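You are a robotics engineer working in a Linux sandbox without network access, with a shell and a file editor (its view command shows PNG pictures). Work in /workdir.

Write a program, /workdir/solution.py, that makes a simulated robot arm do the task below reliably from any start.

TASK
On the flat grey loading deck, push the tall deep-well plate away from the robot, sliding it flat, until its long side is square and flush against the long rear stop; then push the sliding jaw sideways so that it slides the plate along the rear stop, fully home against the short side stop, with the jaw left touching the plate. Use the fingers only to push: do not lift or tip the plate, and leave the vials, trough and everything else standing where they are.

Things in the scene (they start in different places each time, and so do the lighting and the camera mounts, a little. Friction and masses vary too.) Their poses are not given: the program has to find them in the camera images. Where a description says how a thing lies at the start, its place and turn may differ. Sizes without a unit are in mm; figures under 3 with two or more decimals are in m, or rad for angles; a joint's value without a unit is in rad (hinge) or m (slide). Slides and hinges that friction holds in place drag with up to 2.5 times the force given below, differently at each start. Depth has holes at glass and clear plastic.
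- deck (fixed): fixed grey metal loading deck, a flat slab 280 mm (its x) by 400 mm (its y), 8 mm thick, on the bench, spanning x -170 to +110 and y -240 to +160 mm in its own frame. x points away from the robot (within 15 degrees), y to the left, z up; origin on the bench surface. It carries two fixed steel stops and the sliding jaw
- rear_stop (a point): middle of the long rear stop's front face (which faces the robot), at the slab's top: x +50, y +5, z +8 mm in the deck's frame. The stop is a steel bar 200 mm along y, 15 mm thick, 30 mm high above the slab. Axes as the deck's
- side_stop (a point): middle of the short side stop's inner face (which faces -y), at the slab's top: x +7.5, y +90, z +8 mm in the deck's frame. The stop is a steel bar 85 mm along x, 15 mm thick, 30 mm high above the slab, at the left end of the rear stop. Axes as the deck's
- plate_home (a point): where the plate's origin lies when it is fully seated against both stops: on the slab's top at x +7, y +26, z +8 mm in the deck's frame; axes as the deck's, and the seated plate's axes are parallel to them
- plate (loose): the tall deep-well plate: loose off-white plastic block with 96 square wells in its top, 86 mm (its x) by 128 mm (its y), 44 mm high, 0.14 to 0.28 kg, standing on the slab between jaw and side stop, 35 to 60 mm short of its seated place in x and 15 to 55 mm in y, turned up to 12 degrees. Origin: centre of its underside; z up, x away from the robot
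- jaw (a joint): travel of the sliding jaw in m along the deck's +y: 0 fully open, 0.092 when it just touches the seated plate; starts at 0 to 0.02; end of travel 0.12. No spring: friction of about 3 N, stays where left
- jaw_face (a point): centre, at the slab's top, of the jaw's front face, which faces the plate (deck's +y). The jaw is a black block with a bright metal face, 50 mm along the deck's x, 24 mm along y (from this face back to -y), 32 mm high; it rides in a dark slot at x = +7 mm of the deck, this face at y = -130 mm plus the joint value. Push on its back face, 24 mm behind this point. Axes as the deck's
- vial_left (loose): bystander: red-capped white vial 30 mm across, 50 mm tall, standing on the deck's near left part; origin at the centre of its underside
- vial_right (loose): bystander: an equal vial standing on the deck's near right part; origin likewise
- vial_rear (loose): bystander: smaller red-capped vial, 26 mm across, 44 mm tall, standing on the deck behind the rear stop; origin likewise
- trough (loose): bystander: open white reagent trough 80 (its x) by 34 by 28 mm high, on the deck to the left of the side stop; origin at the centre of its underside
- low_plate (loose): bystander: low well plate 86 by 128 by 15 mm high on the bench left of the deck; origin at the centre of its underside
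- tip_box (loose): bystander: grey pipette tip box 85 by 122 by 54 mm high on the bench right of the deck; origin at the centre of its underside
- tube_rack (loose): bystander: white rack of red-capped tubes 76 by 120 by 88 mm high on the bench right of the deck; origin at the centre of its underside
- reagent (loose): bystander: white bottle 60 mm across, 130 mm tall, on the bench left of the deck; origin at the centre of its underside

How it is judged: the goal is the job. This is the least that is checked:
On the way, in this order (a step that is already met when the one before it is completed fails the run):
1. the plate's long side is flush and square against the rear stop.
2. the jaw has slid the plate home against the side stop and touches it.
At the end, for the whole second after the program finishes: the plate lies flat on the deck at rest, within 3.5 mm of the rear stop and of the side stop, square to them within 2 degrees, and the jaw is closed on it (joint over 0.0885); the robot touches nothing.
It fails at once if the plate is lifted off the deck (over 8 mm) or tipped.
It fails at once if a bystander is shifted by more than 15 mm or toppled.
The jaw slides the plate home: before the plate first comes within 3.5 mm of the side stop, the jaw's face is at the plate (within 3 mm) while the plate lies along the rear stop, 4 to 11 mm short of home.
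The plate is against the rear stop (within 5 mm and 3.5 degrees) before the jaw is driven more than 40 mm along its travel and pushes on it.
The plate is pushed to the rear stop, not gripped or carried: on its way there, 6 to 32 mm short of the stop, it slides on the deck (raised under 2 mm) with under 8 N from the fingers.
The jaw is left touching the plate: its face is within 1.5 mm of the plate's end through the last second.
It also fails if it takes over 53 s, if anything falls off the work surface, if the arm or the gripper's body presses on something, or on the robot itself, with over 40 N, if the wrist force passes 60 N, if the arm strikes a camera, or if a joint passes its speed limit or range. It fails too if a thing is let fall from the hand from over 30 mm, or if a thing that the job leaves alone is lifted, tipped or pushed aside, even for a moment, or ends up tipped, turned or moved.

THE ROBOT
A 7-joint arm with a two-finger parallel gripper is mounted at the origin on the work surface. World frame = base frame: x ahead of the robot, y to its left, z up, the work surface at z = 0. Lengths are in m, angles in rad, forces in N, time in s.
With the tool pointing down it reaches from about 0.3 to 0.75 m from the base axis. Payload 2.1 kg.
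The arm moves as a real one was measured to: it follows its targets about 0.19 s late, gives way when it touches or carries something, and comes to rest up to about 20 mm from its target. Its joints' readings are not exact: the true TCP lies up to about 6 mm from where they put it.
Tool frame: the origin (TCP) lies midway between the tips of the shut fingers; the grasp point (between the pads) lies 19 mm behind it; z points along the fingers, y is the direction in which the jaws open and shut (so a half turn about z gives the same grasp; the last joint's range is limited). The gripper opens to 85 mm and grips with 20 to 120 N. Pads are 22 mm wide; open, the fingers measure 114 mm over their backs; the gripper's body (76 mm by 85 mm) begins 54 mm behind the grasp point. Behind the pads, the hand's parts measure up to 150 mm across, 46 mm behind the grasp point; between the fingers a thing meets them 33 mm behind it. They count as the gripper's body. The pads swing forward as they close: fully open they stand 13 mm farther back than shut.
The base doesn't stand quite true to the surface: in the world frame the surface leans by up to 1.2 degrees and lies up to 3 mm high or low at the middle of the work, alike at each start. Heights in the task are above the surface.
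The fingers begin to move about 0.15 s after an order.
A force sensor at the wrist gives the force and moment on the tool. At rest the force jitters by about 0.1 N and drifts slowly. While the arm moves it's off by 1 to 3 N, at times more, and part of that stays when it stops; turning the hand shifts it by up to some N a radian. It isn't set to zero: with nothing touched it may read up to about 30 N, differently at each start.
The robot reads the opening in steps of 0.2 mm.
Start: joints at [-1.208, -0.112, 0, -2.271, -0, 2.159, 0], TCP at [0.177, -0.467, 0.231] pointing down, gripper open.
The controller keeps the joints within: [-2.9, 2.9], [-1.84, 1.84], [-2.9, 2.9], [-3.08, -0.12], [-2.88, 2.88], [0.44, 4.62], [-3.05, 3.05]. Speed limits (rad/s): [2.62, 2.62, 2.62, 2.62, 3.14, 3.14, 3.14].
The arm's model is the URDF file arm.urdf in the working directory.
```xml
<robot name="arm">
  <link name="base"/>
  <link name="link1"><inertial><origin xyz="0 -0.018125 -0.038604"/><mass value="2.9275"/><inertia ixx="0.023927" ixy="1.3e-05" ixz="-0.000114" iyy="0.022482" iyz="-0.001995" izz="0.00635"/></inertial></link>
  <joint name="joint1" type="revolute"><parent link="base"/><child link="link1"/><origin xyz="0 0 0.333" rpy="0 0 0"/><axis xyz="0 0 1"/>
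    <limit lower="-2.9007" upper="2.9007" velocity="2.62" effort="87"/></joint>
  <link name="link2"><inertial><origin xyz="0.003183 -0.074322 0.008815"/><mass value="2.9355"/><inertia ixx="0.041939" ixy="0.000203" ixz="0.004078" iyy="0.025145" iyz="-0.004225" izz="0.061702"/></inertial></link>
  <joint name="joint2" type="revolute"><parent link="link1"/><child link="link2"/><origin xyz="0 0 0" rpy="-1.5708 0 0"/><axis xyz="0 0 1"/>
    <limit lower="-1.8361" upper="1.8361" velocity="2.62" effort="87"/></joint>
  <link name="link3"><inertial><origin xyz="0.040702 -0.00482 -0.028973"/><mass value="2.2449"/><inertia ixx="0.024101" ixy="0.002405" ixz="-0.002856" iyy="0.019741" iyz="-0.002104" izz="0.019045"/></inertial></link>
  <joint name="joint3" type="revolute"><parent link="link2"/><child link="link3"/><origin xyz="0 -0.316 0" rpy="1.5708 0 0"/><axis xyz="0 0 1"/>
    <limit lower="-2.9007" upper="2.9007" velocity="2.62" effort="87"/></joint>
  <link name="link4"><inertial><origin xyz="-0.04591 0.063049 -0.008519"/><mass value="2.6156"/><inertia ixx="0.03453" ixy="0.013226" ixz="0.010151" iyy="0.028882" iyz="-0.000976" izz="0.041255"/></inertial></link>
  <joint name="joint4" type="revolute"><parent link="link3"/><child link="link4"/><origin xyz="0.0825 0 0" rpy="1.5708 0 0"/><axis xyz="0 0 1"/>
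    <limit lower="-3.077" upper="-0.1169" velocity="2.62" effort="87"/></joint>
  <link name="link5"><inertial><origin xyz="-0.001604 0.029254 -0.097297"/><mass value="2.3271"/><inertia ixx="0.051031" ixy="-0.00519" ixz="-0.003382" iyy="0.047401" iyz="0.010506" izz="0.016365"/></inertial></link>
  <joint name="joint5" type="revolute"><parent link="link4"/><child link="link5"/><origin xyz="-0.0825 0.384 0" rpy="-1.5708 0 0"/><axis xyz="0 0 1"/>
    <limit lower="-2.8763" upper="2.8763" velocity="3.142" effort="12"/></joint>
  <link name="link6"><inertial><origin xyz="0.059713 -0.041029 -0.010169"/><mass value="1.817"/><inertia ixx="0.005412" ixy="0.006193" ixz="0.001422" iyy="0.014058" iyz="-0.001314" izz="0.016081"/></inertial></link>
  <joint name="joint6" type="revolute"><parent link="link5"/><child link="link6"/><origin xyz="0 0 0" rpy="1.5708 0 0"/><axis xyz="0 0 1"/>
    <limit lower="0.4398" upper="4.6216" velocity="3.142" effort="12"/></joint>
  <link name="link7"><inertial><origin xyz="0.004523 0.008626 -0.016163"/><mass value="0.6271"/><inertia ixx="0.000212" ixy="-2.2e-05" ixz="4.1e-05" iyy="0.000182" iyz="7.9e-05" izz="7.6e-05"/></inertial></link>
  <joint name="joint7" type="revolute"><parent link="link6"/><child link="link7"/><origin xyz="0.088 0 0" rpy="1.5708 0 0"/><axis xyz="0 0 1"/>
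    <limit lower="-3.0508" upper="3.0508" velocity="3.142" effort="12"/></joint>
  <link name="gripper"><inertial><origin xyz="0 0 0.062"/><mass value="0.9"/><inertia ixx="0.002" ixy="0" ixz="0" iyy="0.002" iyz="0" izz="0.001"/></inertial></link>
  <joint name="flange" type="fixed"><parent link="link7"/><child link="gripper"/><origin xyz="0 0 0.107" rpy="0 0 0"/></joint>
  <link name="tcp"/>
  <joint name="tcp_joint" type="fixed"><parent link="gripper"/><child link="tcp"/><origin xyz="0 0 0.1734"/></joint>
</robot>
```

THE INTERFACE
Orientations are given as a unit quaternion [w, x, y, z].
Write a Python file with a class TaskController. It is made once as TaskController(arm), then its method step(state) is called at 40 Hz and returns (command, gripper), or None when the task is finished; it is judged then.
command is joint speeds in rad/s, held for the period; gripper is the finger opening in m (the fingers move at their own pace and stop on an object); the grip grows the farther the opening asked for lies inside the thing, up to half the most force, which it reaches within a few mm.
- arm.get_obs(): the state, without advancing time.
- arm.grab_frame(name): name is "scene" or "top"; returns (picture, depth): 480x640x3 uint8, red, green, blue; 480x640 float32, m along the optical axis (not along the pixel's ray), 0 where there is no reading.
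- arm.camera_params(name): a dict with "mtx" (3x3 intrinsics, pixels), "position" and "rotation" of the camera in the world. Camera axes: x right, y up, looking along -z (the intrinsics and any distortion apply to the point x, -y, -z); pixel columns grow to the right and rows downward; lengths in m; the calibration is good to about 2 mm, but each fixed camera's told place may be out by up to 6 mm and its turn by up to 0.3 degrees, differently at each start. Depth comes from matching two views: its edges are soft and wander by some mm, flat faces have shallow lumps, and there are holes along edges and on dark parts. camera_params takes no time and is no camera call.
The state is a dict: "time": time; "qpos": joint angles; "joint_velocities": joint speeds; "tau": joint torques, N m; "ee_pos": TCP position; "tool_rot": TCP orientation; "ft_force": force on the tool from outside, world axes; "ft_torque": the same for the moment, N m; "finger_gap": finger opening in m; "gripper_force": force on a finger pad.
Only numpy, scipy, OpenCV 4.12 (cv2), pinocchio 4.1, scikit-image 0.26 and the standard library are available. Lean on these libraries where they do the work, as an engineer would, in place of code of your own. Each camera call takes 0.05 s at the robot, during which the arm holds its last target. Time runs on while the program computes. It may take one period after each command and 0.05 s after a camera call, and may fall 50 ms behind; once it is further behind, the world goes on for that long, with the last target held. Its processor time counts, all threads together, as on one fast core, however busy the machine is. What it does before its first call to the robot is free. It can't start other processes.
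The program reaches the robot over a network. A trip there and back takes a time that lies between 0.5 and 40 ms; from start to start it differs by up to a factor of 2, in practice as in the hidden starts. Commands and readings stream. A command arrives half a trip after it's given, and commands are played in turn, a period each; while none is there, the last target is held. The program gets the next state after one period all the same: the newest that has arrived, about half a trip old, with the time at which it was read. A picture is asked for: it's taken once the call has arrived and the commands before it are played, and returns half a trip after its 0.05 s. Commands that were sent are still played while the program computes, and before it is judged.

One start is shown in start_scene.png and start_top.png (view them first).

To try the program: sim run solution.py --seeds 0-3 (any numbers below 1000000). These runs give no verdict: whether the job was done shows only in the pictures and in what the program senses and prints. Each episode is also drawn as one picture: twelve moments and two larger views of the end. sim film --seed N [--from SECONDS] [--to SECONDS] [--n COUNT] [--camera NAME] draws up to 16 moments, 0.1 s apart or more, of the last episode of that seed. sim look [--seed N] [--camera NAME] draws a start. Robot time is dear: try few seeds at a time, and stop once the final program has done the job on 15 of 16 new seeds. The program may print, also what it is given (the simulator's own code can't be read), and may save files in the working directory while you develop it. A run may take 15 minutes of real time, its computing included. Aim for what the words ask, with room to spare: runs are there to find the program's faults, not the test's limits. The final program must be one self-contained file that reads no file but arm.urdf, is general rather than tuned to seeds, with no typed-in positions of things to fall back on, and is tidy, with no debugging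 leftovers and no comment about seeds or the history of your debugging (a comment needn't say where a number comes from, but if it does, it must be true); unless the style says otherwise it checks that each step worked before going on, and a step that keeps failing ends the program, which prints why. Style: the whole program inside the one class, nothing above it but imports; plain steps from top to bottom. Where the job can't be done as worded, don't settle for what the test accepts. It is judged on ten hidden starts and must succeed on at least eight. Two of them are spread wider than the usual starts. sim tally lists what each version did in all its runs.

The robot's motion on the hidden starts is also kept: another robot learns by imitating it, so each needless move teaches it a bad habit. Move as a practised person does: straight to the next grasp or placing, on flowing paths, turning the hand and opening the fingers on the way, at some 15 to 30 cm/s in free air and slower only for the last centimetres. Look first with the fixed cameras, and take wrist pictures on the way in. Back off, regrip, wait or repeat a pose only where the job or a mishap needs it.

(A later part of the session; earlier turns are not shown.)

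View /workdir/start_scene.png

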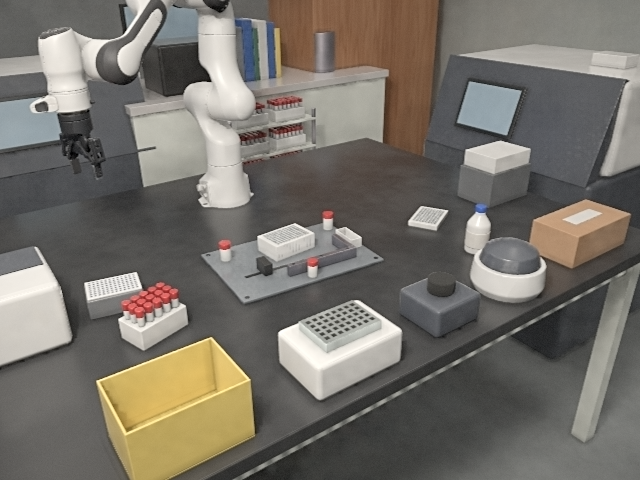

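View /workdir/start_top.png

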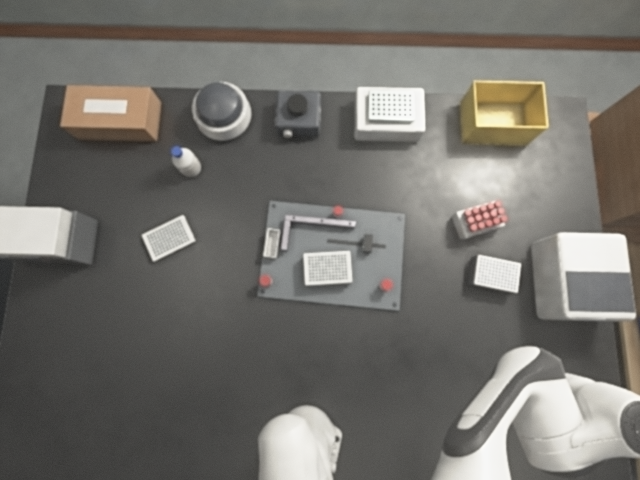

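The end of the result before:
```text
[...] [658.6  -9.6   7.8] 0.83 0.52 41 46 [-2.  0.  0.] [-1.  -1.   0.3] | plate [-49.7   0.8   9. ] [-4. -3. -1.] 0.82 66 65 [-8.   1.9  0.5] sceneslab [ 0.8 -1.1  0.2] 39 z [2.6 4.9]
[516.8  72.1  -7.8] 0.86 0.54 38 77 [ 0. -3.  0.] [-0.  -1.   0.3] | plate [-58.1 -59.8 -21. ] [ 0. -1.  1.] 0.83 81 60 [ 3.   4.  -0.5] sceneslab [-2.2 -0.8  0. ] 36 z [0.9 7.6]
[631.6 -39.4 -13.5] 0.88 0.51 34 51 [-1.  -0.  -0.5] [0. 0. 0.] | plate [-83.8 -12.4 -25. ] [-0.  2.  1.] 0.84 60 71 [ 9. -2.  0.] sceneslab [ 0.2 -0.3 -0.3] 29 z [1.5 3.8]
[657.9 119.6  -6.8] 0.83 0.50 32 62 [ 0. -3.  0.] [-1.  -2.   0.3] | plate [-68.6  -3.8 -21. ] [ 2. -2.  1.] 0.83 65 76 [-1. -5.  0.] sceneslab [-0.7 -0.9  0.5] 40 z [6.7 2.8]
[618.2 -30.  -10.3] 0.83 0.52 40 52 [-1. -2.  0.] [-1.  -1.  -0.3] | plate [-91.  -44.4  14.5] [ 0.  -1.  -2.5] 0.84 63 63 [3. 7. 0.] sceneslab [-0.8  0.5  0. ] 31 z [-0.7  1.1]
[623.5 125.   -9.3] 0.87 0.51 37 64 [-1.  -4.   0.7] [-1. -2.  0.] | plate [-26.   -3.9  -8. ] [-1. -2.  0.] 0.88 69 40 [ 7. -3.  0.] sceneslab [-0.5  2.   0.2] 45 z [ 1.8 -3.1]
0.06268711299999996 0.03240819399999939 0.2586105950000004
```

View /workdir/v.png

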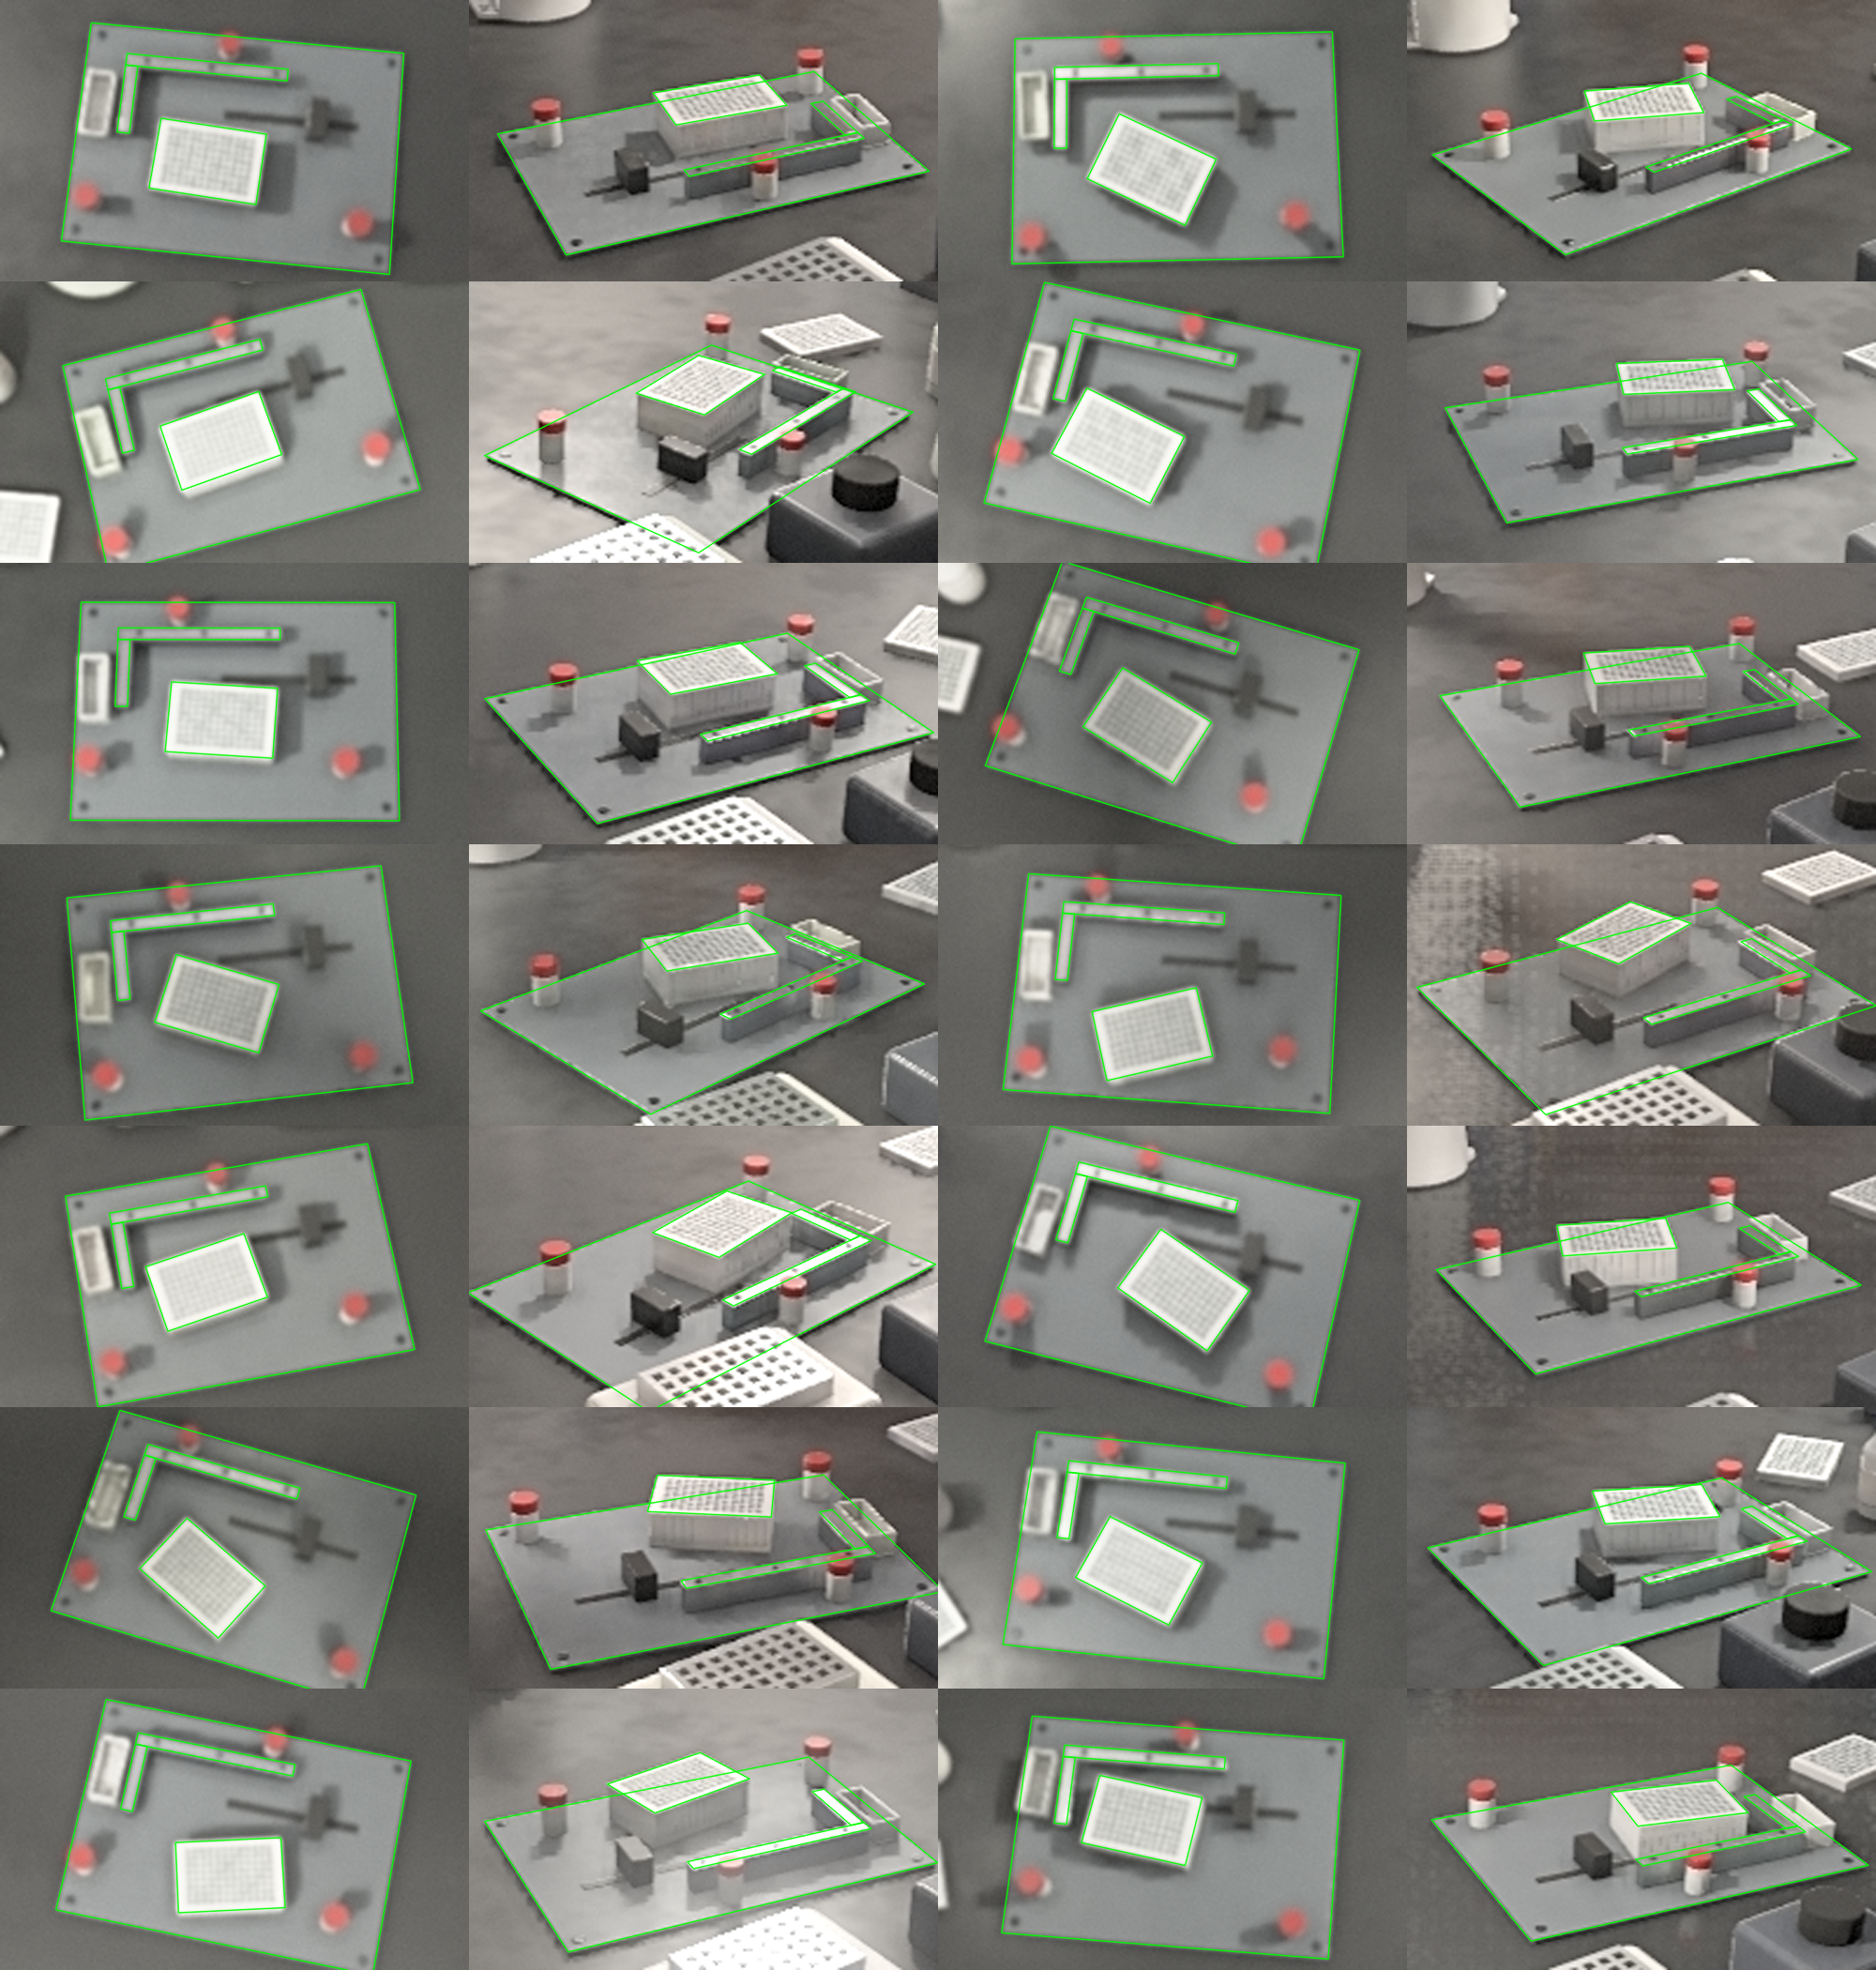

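```bash
cd /workdir; time sim look --seed 100 --camera top; ls -la pics; python -c "
import cv2,glob
for f in glob.glob('pics/*'): print(f,cv2.imread(f).shape)"
```

```text
picture: /workdir/pics/look_1.png
total 356
drwxr-xr-x 2 agent agent   4096 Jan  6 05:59 .
drwxr-xr-x 4 agent agent   4096 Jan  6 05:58 ..
-rw-r--r-- 1 agent agent 353830 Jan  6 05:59 look_1.png
pics/look_1.png (480, 640, 3)

real	0m3.427s
user	0m0.042s
sys	0m0.013s
```

```bash
cd /workdir; mkdir -p looks; for s in $(seq 100 179); do f=$(sim look --seed $s --camera top | awk '{print $2}'); mv $f looks/$s.png || break; done; ls looks | wc -l
cat > survey.py <<'E'
exec(open('perc.py').read().split('ims=[]')[0])
d=pickle.load(open(sorted(glob.glob('data/cap*'))[0],'rb'))
class A:
    grab_frame=lambda s,n:d[n][0]
    camera_params=lambda s,n:d[n+'_p']
p=P(); p.arm=A(); top=p.look('top'); top['pos']=top['pos']+[0,0,.012]; ims=[]
for f in sorted(glob.glob('looks/*')):
    pic=cv2.imread(f); g=pic.min(2).astype('f4')
    dk,_=p.match(top,g,.008,SLAB,(.57,.04,0),.2,deg(27,1.5),.004,.008)
    dk,_=p.match(top,g,.038,STOPS,dk,.012,deg(2,.5),.001)
    g0=np.r_[(p.frame(dk)@[-.06,-.01,1])[:2],dk[2]]
    pl,_=p.match(top,g,.052,PL,g0,.075,deg(40,1),.002,.008)
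    r=p.rel(dk,pl); print(f,r)
    G=np.array([[0,-.002,.12],[-.002,0,.17],[0,0,1]])
    im=cv2.warpPerspective(pic,p.H(top,.045)@p.frame(dk)@G,(210,160),flags=cv2.INTER_LINEAR|cv2.WARP_INVERSE_MAP)
    cv2.putText(im,f[6:9]+' %d %d %d'%tuple(r),(2,12),0,.4,(0,255,255)); ims.append(im)
cv2.imwrite('v.png',np.vstack([np.hstack(ims[i:i+8]) for i in range(0,len(ims)-7,8)]))
E
python survey.py >/dev/null
```

View /workdir/v.png

```text
80
```

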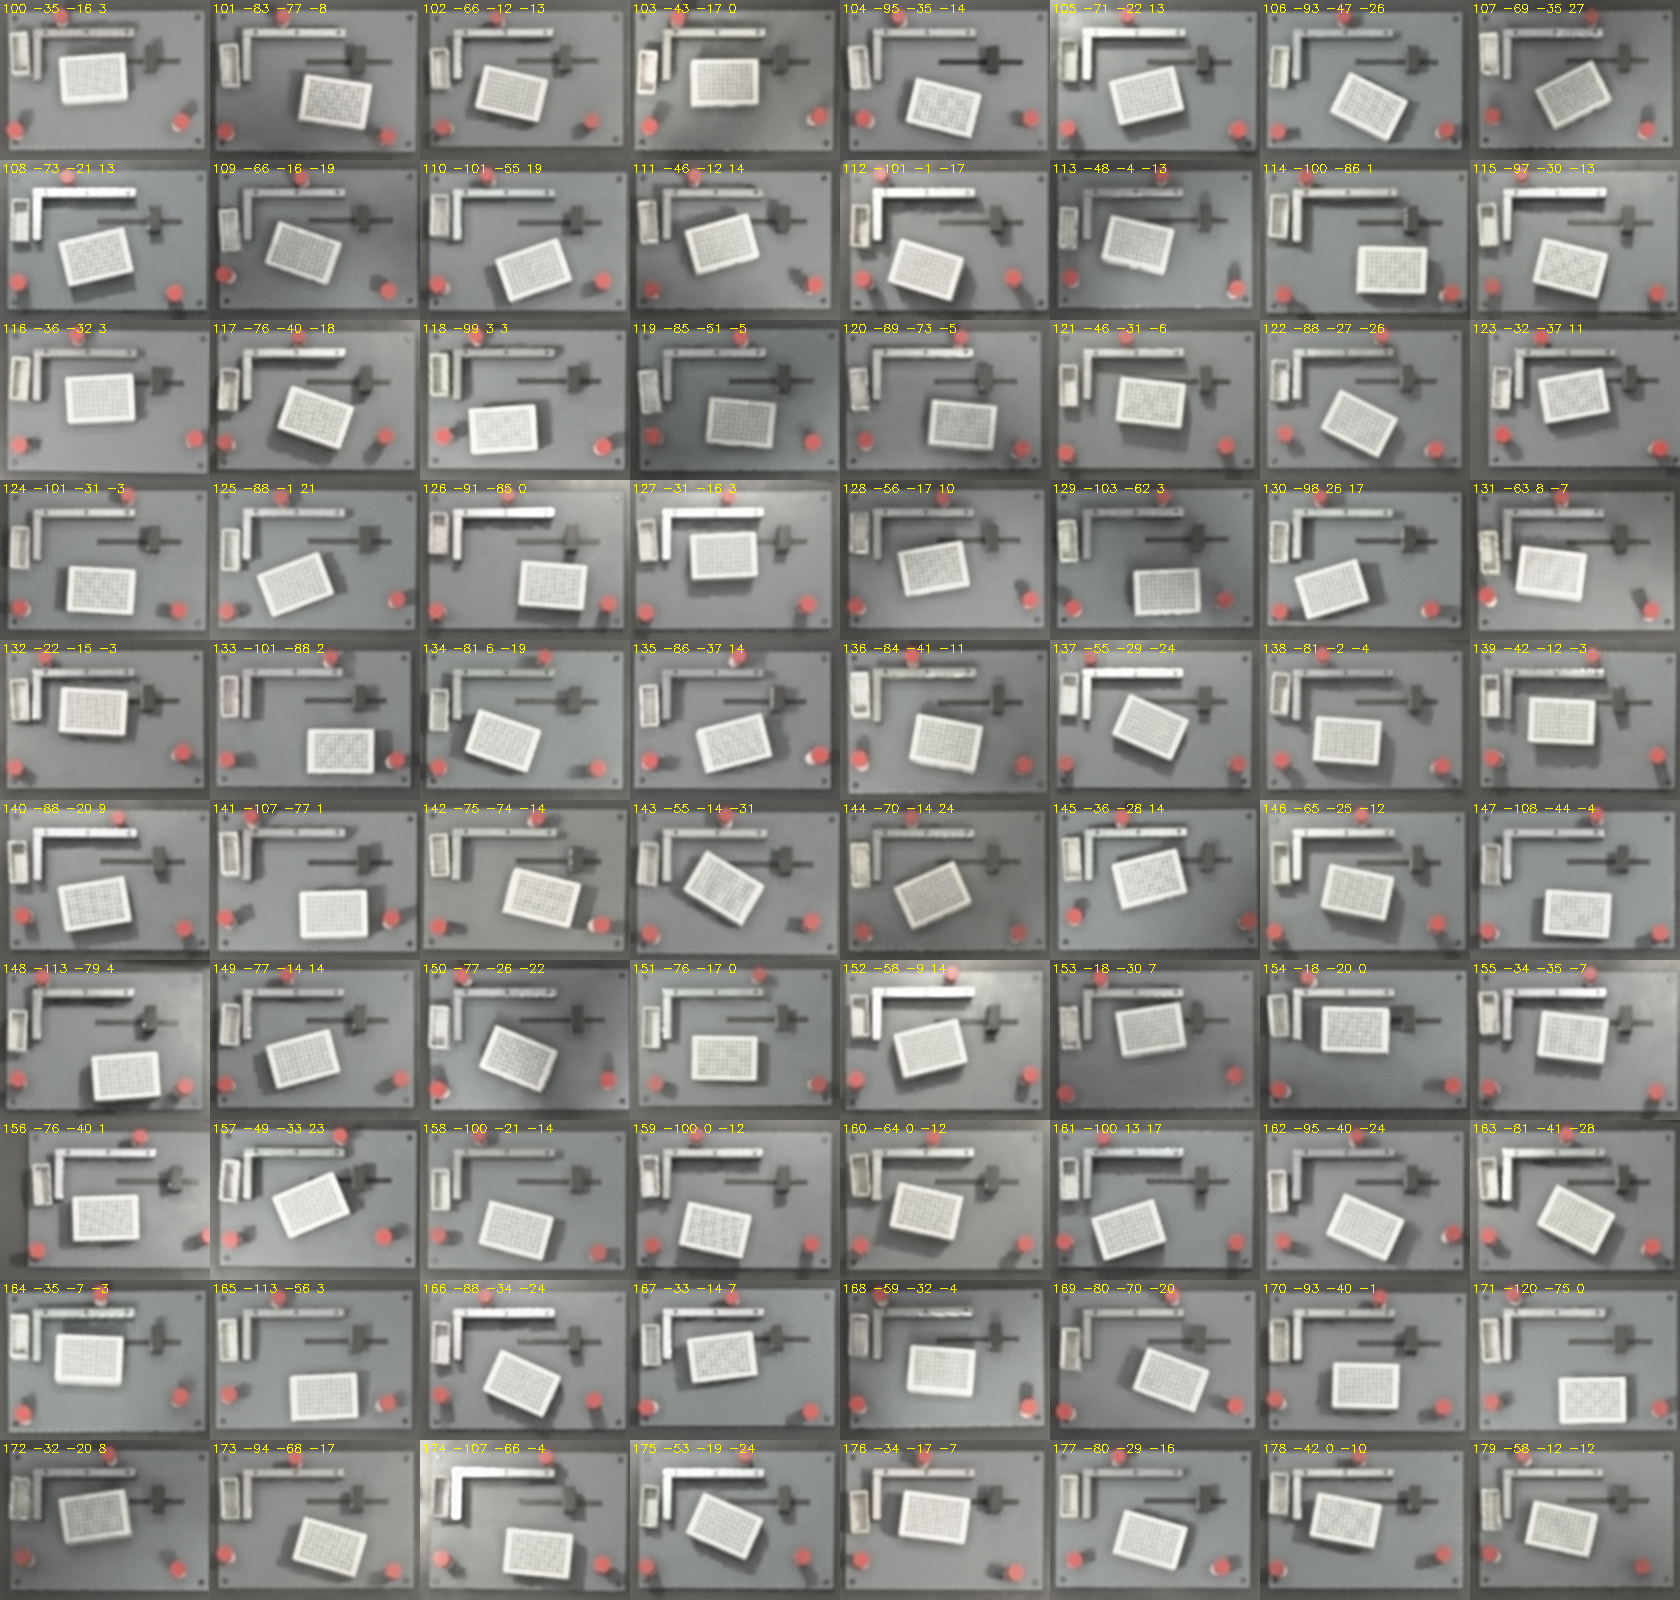

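```bash
cd /workdir; cat > solution.py <<'E'
from types import SimpleNamespace

import cv2
import numpy as np
import pinocchio as pin
from scipy.interpolate import BSpline
from scipy.spatial.transform import Rotation


class TaskController:
    """Pushes the deep-well plate to the rear stop, then clamps it home with the sliding jaw.

    Planning is done in the deck's frame, with heights measured from the slab's top.
    A flat pose is (x, y, yaw), a hand pose (x, y, z, yaw), a box (x0, x1, y0, y1).
    """

    # The deck and the plate; levels are heights above the bench.
    SLAB = (-0.170, 0.110, -0.240, 0.160)
    REAR_STOP = (0.050, 0.065, -0.095, 0.105)
    SIDE_STOP = (-0.035, 0.050, 0.090, 0.105)
    JAW = (-0.025, 0.025, -0.024, 0.0)
    PLATE = (-0.043, 0.043, -0.064, 0.064)
    HOME = np.array([0.007, 0.026, 0.0])
    JAW_OPEN_Y = -0.130
    SLAB_LEVEL, STOP_LEVEL, JAW_LEVEL, PLATE_LEVEL = 0.008, 0.038, 0.040, 0.052

    # The hand.
    PAD = 0.011             # half the width of a pad
    BACK = 0.010            # from the TCP to the back of a shut fingertip
    FORK = 0.075            # finger opening for pushing the plate's long side
    FORK_RISE = 0.010       # how far the tips draw back at that opening
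    PUSH_Z = 0.017          # fingertip height for pushing
    CLEAR_Z = 0.085         # fingertip height for crossing the deck
    STANDOFF = 0.018        # gap left when coming down beside something

    # Motion.
    DT = 0.025
    LAG = 0.21
    FAST, PUSH, CREEP = 0.28, 0.06, 0.02
    ACCEL = 0.6
    SEAT_PLATE_N, SEAT_JAW_N, ABORT_N = 9.0, 17.0, 35.0
    TRIES = 3

    class Failed(Exception):
        """A step did not work; the message says why."""

    def __init__(self, arm):
        self.arm = arm
        self.model = pin.buildModelFromUrdf("arm.urdf")
        self.data = self.model.createData()
        self.tcp = self.model.getFrameId("tcp")
        self.script = self.run()

    def step(self, state):
        self.state = state
        try:
            return next(self.script, None)
        except self.Failed as reason:
            print(f"Stopped: {reason}")
            return None

    # ---------------------------------------------------------------- the job

    def run(self):
        self.survey()
        self.start_servo()
        yield from self.bring_plate_to_rear_stop()
        yield from self.clamp_plate_with_jaw()
        print("Done: the plate is home and the jaw is closed on it.")

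    def bring_plate_to_rear_stop(self):
        for _ in range(self.TRIES):
            aim, room = self.choose_aim()
            if room < 0.006:
                yield from self.nudge_plate_into_lane()
                aim, room = self.choose_aim()
            yield from self.push_plate(aim)
            self.find_plate((self.HOME[0], aim, 0.0))
            if self.HOME[0] - self.plate[0] < 0.004 and abs(self.plate[2]) < np.radians(2.5):
                return
        yield from self.withdraw()
        raise self.Failed("the plate will not lie flush against the rear stop")

    def clamp_plate_with_jaw(self):
        for _ in range(self.TRIES):
            firm = yield from self.push_jaw()
            yield from self.withdraw()
            self.find_plate(self.HOME)
            self.jaw_y = self.plate[1] + self.PLATE[2]
            off = np.abs(self.plate - self.HOME)
            if firm and off[:2].max() < 0.005 and off[2] < np.radians(2.5):
                return
        raise self.Failed("the jaw will not clamp the plate home against the side stop")

    def nudge_plate_into_lane(self):
        """Push on a short end until the plate can pass between the jaw and the side stop."""
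        x, y, yaw = self.plate
        middle = (self.jaw_y + self.SIDE_STOP[2]) / 2
        side = np.sign(middle - y)
        shift = middle - y - side * 0.010

        # Land in line with the plate's centre, or as near to that as the neighbours allow.
        half = np.array([self.PAD, self.BACK + 0.005])
        spots = []
        for along in np.arange(-0.030, 0.031, 0.003):
            touch = self.place(self.plate, (along, -side * (self.PLATE[3] + self.BACK)))
            land = touch - [0, side * self.STANDOFF]
            near = self.relative((*land, yaw), self.obstacles)
            room = self.distance(near, (-half[0], half[0], -half[1], half[1])).min()
            spots.append((min(room, 0.018) - 0.2 * abs(touch[0] - x), room, touch, land))
        _, room, touch, land = max(spots, key=lambda spot: spot[0])
        print('nudge', room, touch, land, shift)
        if room < 0.006:
            return

        end = touch + [0, shift]
        yield from self.travel(land, yaw, gap=0.0, z=self.PUSH_Z)
        yield from self.push(end, yaw)
        self.find_plate((x, y + shift, yaw))

    def push_plate(self, aim):
        """Meet the long side with both fingers and turn it square on the way to the stop."""
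        yaw = self.plate[2]
        reach = self.PLATE[0] - self.PAD
        land = self.place(self.plate, (reach - self.STANDOFF, 0))
        touch = self.place(self.plate, (reach, 0))
        end = np.array([self.HOME[0] + reach, aim])
        yield from self.travel(land, yaw, gap=self.FORK, z=self.PUSH_Z - self.FORK_RISE)
        yield from self.push(end, 0.0, via=touch, seat=self.SEAT_PLATE_N)

    def push_jaw(self):
        """Drive the jaw by its back face with the shut fingers; True if it came to a firm stop."""
        reach = self.JAW[2] - self.BACK
        land = np.array([self.HOME[0], self.jaw_y + reach - self.STANDOFF])
        end = np.array([self.HOME[0], self.HOME[1] + self.PLATE[2] + reach])
        yield from self.travel(land, 0.0, gap=0.0, z=self.PUSH_Z)
        return (yield from self.push(end, 0.0, seat=self.SEAT_JAW_N))

    def choose_aim(self):
        """The y to push the plate to, as straight as the jaw and side stop allow, and the room left."""
        x0, x1, y0, y1 = self.PLATE
        outline = np.linspace([(x0, y0), (x1, y0), (x1, y1)], [(x1, y0), (x1, y1), (x0, y1)], 20).reshape(-1, 2)
        jaw = np.add(self.JAW, [self.HOME[0], self.HOME[0], self.jaw_y, self.jaw_y])
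        face = self.place(self.plate, (x0, 0))
        length = self.HOME[0] + x0 - face[0]
        yaw = self.plate[2]
        options = []
        for slope in np.linspace(-0.3, 0.3, 13):
            swept = []
            for part in np.linspace(0.1, 1, 10):
                turned = min(abs(yaw) * part, 4.5 * length * part)
                pose = (*(face + part * length * np.array([1, slope])), yaw - np.sign(yaw) * turned)
                swept.append(self.place(pose, outline - [x0, 0]))
            swept = np.vstack(swept)
            room = min(self.distance(swept, jaw).min(), self.distance(swept, self.SIDE_STOP).min() - 0.004)
            options.append((min(room, 0.016) - 0.005 * abs(slope), face[1] + slope * length, room))
        print('aim', max(options))
        return max(options)[1:]

    # ---------------------------------------------------------------- seeing

    def survey(self):
        """Find the deck, the plate, the jaw and whatever else stands on the deck."""
        top, scene = self.look("top"), self.look("scene")
        stops = [self.REAR_STOP, self.SIDE_STOP]

        # Heights pick each thing out; the picture's sharper edges then fix its pose.
        deck, score = self.match(top, self.layer(top, self.STOP_LEVEL), self.STOP_LEVEL, stops,
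                                 (0.55, 0, 0), reach=0.32, cell=0.004, turn=30, turn_step=3)
        if score < 0.4:
            raise self.Failed("the deck's stops are not in view")
        deck, _ = self.match(top, top.grey, self.SLAB_LEVEL, [self.SLAB], deck, 0.010, 0.002, 3, 0.5)
        deck, _ = self.match(top, top.grey, self.STOP_LEVEL, stops, deck, 0.004, 0.001, 0.5, 0.25)

        middle = (*self.place(deck, (-0.06, -0.02)), deck[2])
        plate, score = self.match(top, self.layer(top, self.PLATE_LEVEL), self.PLATE_LEVEL, [self.PLATE],
                                  middle, 0.09, 0.003, 44, 4)
        if score < 0.4:
            raise self.Failed("the plate is not on the deck")
        plate, _ = self.match(top, top.grey, self.PLATE_LEVEL, [self.PLATE], plate, 0.008, 0.001, 5, 0.5)
        self.plate = np.append(self.relative(deck, plate[:2]), plate[2] - deck[2])

        slot = (*self.place(deck, (self.HOME[0], self.JAW_OPEN_Y + 0.010)), deck[2])
        jaw, score = self.match(top, self.layer(top, self.JAW_LEVEL), self.JAW_LEVEL, [self.JAW],
                                slot, 0.024, 0.002, 0, 1)
        if score < 0.2:
            raise self.Failed("the jaw is not in its slot")
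        self.jaw_y = max(self.relative(deck, jaw[:2])[1], self.JAW_OPEN_Y)

        standing = top.points[top.height > self.SLAB_LEVEL + 0.018][:, :2]
        standing = standing[self.distance(self.relative(plate, standing), self.PLATE) > 0.008]
        standing = self.relative(deck, standing)
        self.obstacles = standing[self.distance(standing, self.SLAB) < 0.05]

        # The scene camera watches the plate from here on, so tie it to the deck through the plate.
        seen, _ = self.match(scene, scene.grey, self.PLATE_LEVEL, [self.PLATE], plate, 0.030, 0.001, 1, 0.5)
        self.scene, self.scene_deck = scene, deck + np.append(seen[:2] - plate[:2], 0)

        # Each camera's calibration is a little off, so the arm goes by a mean of both.
        self.deck = 0.6 * deck + 0.4 * self.scene_deck
        bench = (top.plane + scene.plane) / 2
        self.slope = self.relative((0, 0, deck[2]), bench[:2])
        self.slab_z = np.clip(bench @ [*deck[:2], 1], -0.006, 0.006) + self.SLAB_LEVEL
        print('deck', self.deck, 'plate', self.plate, 'jaw', self.jaw_y, score, 'z', self.slab_z, seen - plate)

    def find_plate(self, expected):
        """Update the plate's pose from a new scene picture."""
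        grey = self.arm.grab_frame("scene")[0].min(axis=2).astype(np.float32)
        deck = self.scene_deck
        pose = (*self.place(deck, expected[:2]), deck[2] + expected[2])
        pose, _ = self.match(self.scene, grey, self.PLATE_LEVEL, [self.PLATE], pose, 0.06, 0.003, 27, 3)
        pose, score = self.match(self.scene, grey, self.PLATE_LEVEL, [self.PLATE], pose, 0.005, 0.001, 2, 0.5)
        self.plate = np.append(self.relative(deck, pose[:2]), pose[2] - deck[2])
        print('t %.1f plate' % self.state['time'], np.round(self.plate * [1000, 1000, 57.3], 1), round(score))

    def look(self, name):
        """One camera's picture, world points, bench plane and heights above that plane."""
        picture, depth = self.arm.grab_frame(name)
        camera = self.arm.camera_params(name)
        rotation = Rotation.from_quat(camera["rotation"], scalar_first=True).as_matrix()
        project = camera["mtx"] @ np.diag([1, -1, -1]) @ rotation.T
        rows, columns = np.indices(depth.shape)
        points = np.dstack([columns * depth, rows * depth, depth]) @ np.linalg.inv(project).T + camera["position"]

        x, y, z = points[::4, ::4].reshape(-1, 3).T
        terms = np.column_stack([x, y, np.ones_like(x)])
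        in_reach = (x > 0.2) & (x < 0.8) & (np.abs(y) < 0.5)
        plane = np.zeros(3)
        for band in (0.03, 0.01, 0.006, 0.004, 0.004):
            flat = in_reach & (np.abs(terms @ plane - z) < band)
            plane = np.linalg.lstsq(terms[flat], z[flat], rcond=None)[0]
        height = np.where(depth > 0, points @ [-plane[0], -plane[1], 1] - plane[2], 0)
        return SimpleNamespace(grey=picture.min(axis=2).astype(np.float32), points=points, plane=plane,
                               height=height.astype(np.float32), project=project, position=camera["position"])

    @staticmethod
    def layer(view, level):
        """An image that is bright where the surface lies at the given level."""
        return np.clip(1.5 - np.abs(view.height - level) / 0.010, 0, 1)

    def match(self, view, image, level, boxes, guess, reach, cell, turn, turn_step):
        """World pose and edge contrast of a bright shape made of boxes, lying at the given level.

        The search covers `reach` metres and `turn` degrees either way from the guess.
        """
        boxes = np.array(boxes)
        edge = 0.002 + 2 * cell
        xs = np.arange(boxes[:, 0].min() - 3 * edge, boxes[:, 1].max() + 3 * edge, cell)
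        ys = np.arange(boxes[:, 2].min() - 3 * edge, boxes[:, 3].max() + 3 * edge, cell)
        shape = np.zeros((len(ys), len(xs)), np.float32)
        for x0, x1, y0, y1 in boxes:
            shape += np.outer(np.clip(np.minimum(ys - y0, y1 - ys) / cell + 0.5, 0, 1),
                              np.clip(np.minimum(xs - x0, x1 - xs) / cell + 0.5, 0, 1))
        template = shape - cv2.GaussianBlur(shape, (0, 0), edge / cell)

        n = round(reach / cell)
        grid = np.array([[cell, 0, xs[0] - n * cell], [0, cell, ys[0] - n * cell], [0, 0, 1]])
        lift = np.array([[1, 0, 0], [0, 1, 0], view.plane + [0, 0, level]])
        to_pixels = view.project @ (lift - np.outer(view.position, [0, 0, 1]))
        fits = []
        for yaw in guess[2] + np.radians(np.arange(-turn, turn + turn_step / 2, turn_step)):
            c, s = np.cos(yaw), np.sin(yaw)
            frame = np.array([[c, -s, guess[0]], [s, c, guess[1]], [0, 0, 1]])
            plan = cv2.warpPerspective(image, to_pixels @ frame @ grid, (len(xs) + 2 * n, len(ys) + 2 * n),
                                       flags=cv2.INTER_LINEAR | cv2.WARP_INVERSE_MAP)
            _, score, _, (i, j) = cv2.minMaxLoc(cv2.matchTemplate(plan, template, cv2.TM_CCORR))
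            fits.append((score, *(frame @ [(i - n) * cell, (j - n) * cell, 1])[:2], yaw))
        score, *pose = max(fits)
        return np.array(pose), score / (template * shape).sum()

    # ---------------------------------------------------------------- moving

    def travel(self, land, yaw, gap, z):
        """Arc over whatever is on the deck and come down at `land`, setting the fingers on the way."""
        here = self.pose
        over = np.array([*land, self.CLEAR_Z, yaw])
        points = [here]
        if here[2] < self.CLEAR_Z - 0.010:
            points += self.way_out()
        else:
            points += [over + [0, 0, 0.6 * (here[2] - self.CLEAR_Z), 0]]
        points += [over, np.array([*land, z, yaw])]
        path = self.curve(points)
        speed = np.interp(np.linalg.norm(path[:, :3] - path[-1, :3], axis=1), [0.01, 0.08], [self.PUSH, self.FAST])
        for pose in self.timed(path, speed):
            if pose[2] > 0.045:
                self.gap = gap
            yield from self.servo(pose)

    def withdraw(self):
        """Back away from what was pushed, rise clear and come to rest."""
        for pose in self.timed(self.curve([self.pose] + self.way_out()), self.FAST):
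            yield from self.servo(pose)
        yield from self.hold(self.LAG)

    def way_out(self):
        back = self.pose - np.append(0.020 * self.heading, [0, 0])
        return [back, np.array([*back[:2], self.CLEAR_Z, back[3]])]

    def push(self, end, yaw, via=None, seat=None):
        """Push along the slab to `end`; with `seat`, go on until that force is met and say if it was."""
        here = self.pose
        start = here[:2] if via is None else via
        self.heading = (end - start) / np.linalg.norm(end - start)
        goal = np.array([*end, here[2], yaw])
        points = [here] if via is None else [here, np.array([*via, *here[2:]])]
        points += [goal]
        if seat:
            points += [goal + np.append(0.035 * self.heading, [0, 0])]
        path = np.vstack([np.linspace(a, b, 40, endpoint=False) for a, b in zip(points, points[1:])] + [points[-1]])
        left = (end - path[:, :2]) @ self.heading
        speed = np.interp(left, [0.002, 0.015], [self.CREEP, self.PUSH])
        rest = self.force()
        for pose in self.timed(path, speed):
            yield from self.servo(pose, pushing=True)
            load = (rest - self.force())[:2] @ self.heading
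            if load > (seat or self.ABORT_N):
                print('stall', load, self.hand() - goal, pose - goal)
                yield from self.hold(0.1)
                return True
        yield from self.hold(self.LAG)
        return False

    def hold(self, seconds):
        for _ in range(round(seconds / self.DT)):
            yield from self.servo(self.pose, pushing=True)

    @staticmethod
    def curve(points):
        """A smooth path from the first pose to the last that rounds the corners between."""
        knots = np.r_[0, 0, np.linspace(0, 1, len(points) - 1), 1, 1]
        return BSpline(knots, np.array(points), 2)(np.linspace(0, 1, 200))

    def timed(self, path, speed):
        """One pose per period along the path, from rest to rest, within the speed and acceleration."""
        steps = np.linalg.norm(np.diff(path, axis=0) * [1, 1, 1, 0.05], axis=1) + 1e-9
        speed = np.broadcast_to(speed, len(path)).copy()
        speed[[0, -1]] = 0
        for i, step in enumerate(steps):
            speed[i + 1] = min(speed[i + 1], np.sqrt(speed[i] ** 2 + 2 * self.ACCEL * step))
        for i, step in reversed(list(enumerate(steps))):
            speed[i] = min(speed[i], np.sqrt(speed[i + 1] ** 2 + 2 * self.ACCEL * step))
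        times = np.r_[0, np.cumsum(2 * steps / (speed[1:] + speed[:-1]))]
        ticks = np.arange(self.DT, times[-1] + self.DT, self.DT)
        return np.column_stack([np.interp(ticks, times, column) for column in path.T])

    def start_servo(self):
        self.state = self.arm.get_obs()
        self.target = np.array(self.state["qpos"])
        self.pose = self.hand()
        self.gap = 0.085
        self.trim = np.zeros(6)
        self.history = [self.pose] * round(self.LAG / self.DT)

    def servo(self, pose, pushing=False):
        """Command one period towards a hand pose, trimming out the arm's sag as it goes."""
        self.pose = pose
        self.history.append(pose)
        position, rotation = self.in_world(self.history.pop(0))
        actual = Rotation.from_quat(self.state["tool_rot"], scalar_first=True).as_matrix()
        error = np.r_[position - self.state["ee_pos"], pin.log3(rotation @ actual.T)]
        if pushing:
            along = np.append(self.place((0, 0, self.deck[2]), self.heading), np.zeros(4))
            error -= along * (along @ error)
        self.trim += 1.5 * self.DT * error

        position, rotation = self.in_world(pose)
        jacobian = pin.computeFrameJacobian(self.model, self.data, self.target, self.tcp, pin.LOCAL_WORLD_ALIGNED)
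        pin.framesForwardKinematics(self.model, self.data, self.target)
        tool = self.data.oMf[self.tcp]
        move = np.r_[position - tool.translation, pin.log3(rotation @ tool.rotation.T)] + self.trim
        elbow = np.eye(7)[2]
        command = np.linalg.solve(np.vstack([jacobian, elbow]), np.append(move, 0)) / self.DT
        command /= max(1, np.abs(command).max() / 1.5)
        self.target = self.target + command * self.DT
        yield command, self.gap

    def in_world(self, pose):
        """World position and rotation of the tool, pointing down, at a hand pose."""
        position = np.append(self.place(self.deck, pose[:2]), self.slab_z + self.slope @ pose[:2] + pose[2])
        return position, pin.rpy.rpyToMatrix(np.pi, 0, self.deck[2] + pose[3])

    def hand(self):
        """The measured hand pose."""
        xy = self.relative(self.deck, self.state["ee_pos"][:2])
        yaw = Rotation.from_quat(self.state["tool_rot"], scalar_first=True).as_euler("ZYX")[0]
        return np.array([*xy, self.state["ee_pos"][2] - self.slab_z - self.slope @ xy, yaw - self.deck[2]])

    def force(self):
        """The wrist force in the deck's axes."""
        force = self.state["ft_force"]
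        return np.append(self.relative((0, 0, self.deck[2]), force[:2]), force[2])

    # ---------------------------------------------------------------- plane geometry

    @staticmethod
    def place(pose, points):
        """Points given in a flat pose's own frame, in the frame outside it."""
        c, s = np.cos(pose[2]), np.sin(pose[2])
        return np.asarray(points) @ [[c, s], [-s, c]] + pose[:2]

    @staticmethod
    def relative(pose, points):
        """The inverse of place."""
        c, s = np.cos(pose[2]), np.sin(pose[2])
        return (np.asarray(points) - pose[:2]) @ [[c, -s], [s, c]]

    @staticmethod
    def distance(points, box):
        """Distance of each point from a box, negative inside it."""
        out = np.maximum([box[0], box[2]] - points, points - [box[1], box[3]])
        return np.linalg.norm(np.maximum(out, 0), axis=1) + np.minimum(out.max(axis=1), 0)
E
cat > wrap.txt <<'E'

import pickle as _pk, time as _tm
_Base=TaskController
class TaskController(_Base):
    def __init__(s,arm):
        s._fr=[]; s._log=[]
        class A:
            get_obs=staticmethod(arm.get_obs); camera_params=staticmethod(arm.camera_params)
            def grab_frame(_,n):
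                r=arm.grab_frame(n); s._fr.append((n,r,arm.camera_params(n))); return r
        super().__init__(A())
    def step(s,st):
        r=super().step(st)
        if hasattr(s,'pose'):
            s._log.append(dict(st=s.state,pose=np.array(s.pose),hand=s.hand(),f=s.force(),trim=s.trim.copy(),target=s.target.copy(),gap=s.gap))
        if r is None:
            n='data/run_%d.pkl'%(_tm.time_ns()//1000%10**10); print('log',n)
            _pk.dump(dict(log=s._log,fr=s._fr,deck=getattr(s,'deck',None)),open(n,'wb'))
        return r
E
cat > go.sh <<'E'
cat solution.py wrap.txt > dev.py; sim run dev.py --seeds $1 $2
E
cat > show.py <<'E'
import pickle,sys,numpy as np
np.set_printoptions(precision=1,suppress=True,linewidth=220,formatter={'float':lambda x:'%6.1f'%x})
from scipy.spatial.transform import Rotation as R
L=pickle.load(open(sys.argv[1],'rb'))['log']; k=[1000,1000,1000,57.3]; n=int(sys.argv[2]) if len(sys.argv)>2 else 6
for i in range(0,len(L),n):
    l=L[i]; print('%5.2f'%l['st']['time'],l['pose']*k,'err',(l['hand']-L[max(i-9,0)]['pose'])*k,'F',l['f']-L[0]['f'],'trim',l['trim']*[1000,1000,1000,57.3,57.3,57.3],'%.0f'%(l['st']['finger_gap']*1000))
E
sh go.sh 0 --film
```

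```text
seed 0: ran (23.27 s, 0.14 s of it while the program computed)
  peaks (forces smoothed over 0.04 s; joint_speed as a share of its limit): {'wrist_N': 24.6, 'joint_speed': 0.33}
  printed:
    deck [ 0.51881932  0.04189405 -0.23998277] plate [-0.07258446  0.01636464 -0.25307274] jaw -0.11800000000000002 0.8645476 z 0.014 [-0.0027012  -0.00083875  0.00872665]
    aim (np.float64(0.009175114222761674), np.float64(0.003666533688229657), np.float64(0.010675114222761673))
    stall 9.325884385687536 [-0.00032211 -0.00297829  0.00027724  0.01600771] [ 0.01385847 -0.00466644  0.          0.        ]
    t 6.3 plate [48.  27.7  0.5] 43
    t 13.0 plate [-43.5  18.3  13. ] 60
    stall 17.216115528113406 [-0.00054581 -0.00785265 -0.00081268 -0.00292889] [0.         0.03230445 0.         0.        ]
    t 17.4 plate [-43.5  18.3  13. ] 62
    stall 17.036721604865495 [-0.00193303 -0.00777463 -0.00065364 -0.00250982] [0.         0.03280445 0.         0.        ]
    t 21.9 plate [-43.5  18.3  12.5] 62
    Stopped: the jaw will not clamp the plate home against the side stop
    log data/run_5720268827.pkl
seed 0 drawn, picture: /workdir/pics/film_15_0.png
1 run
```

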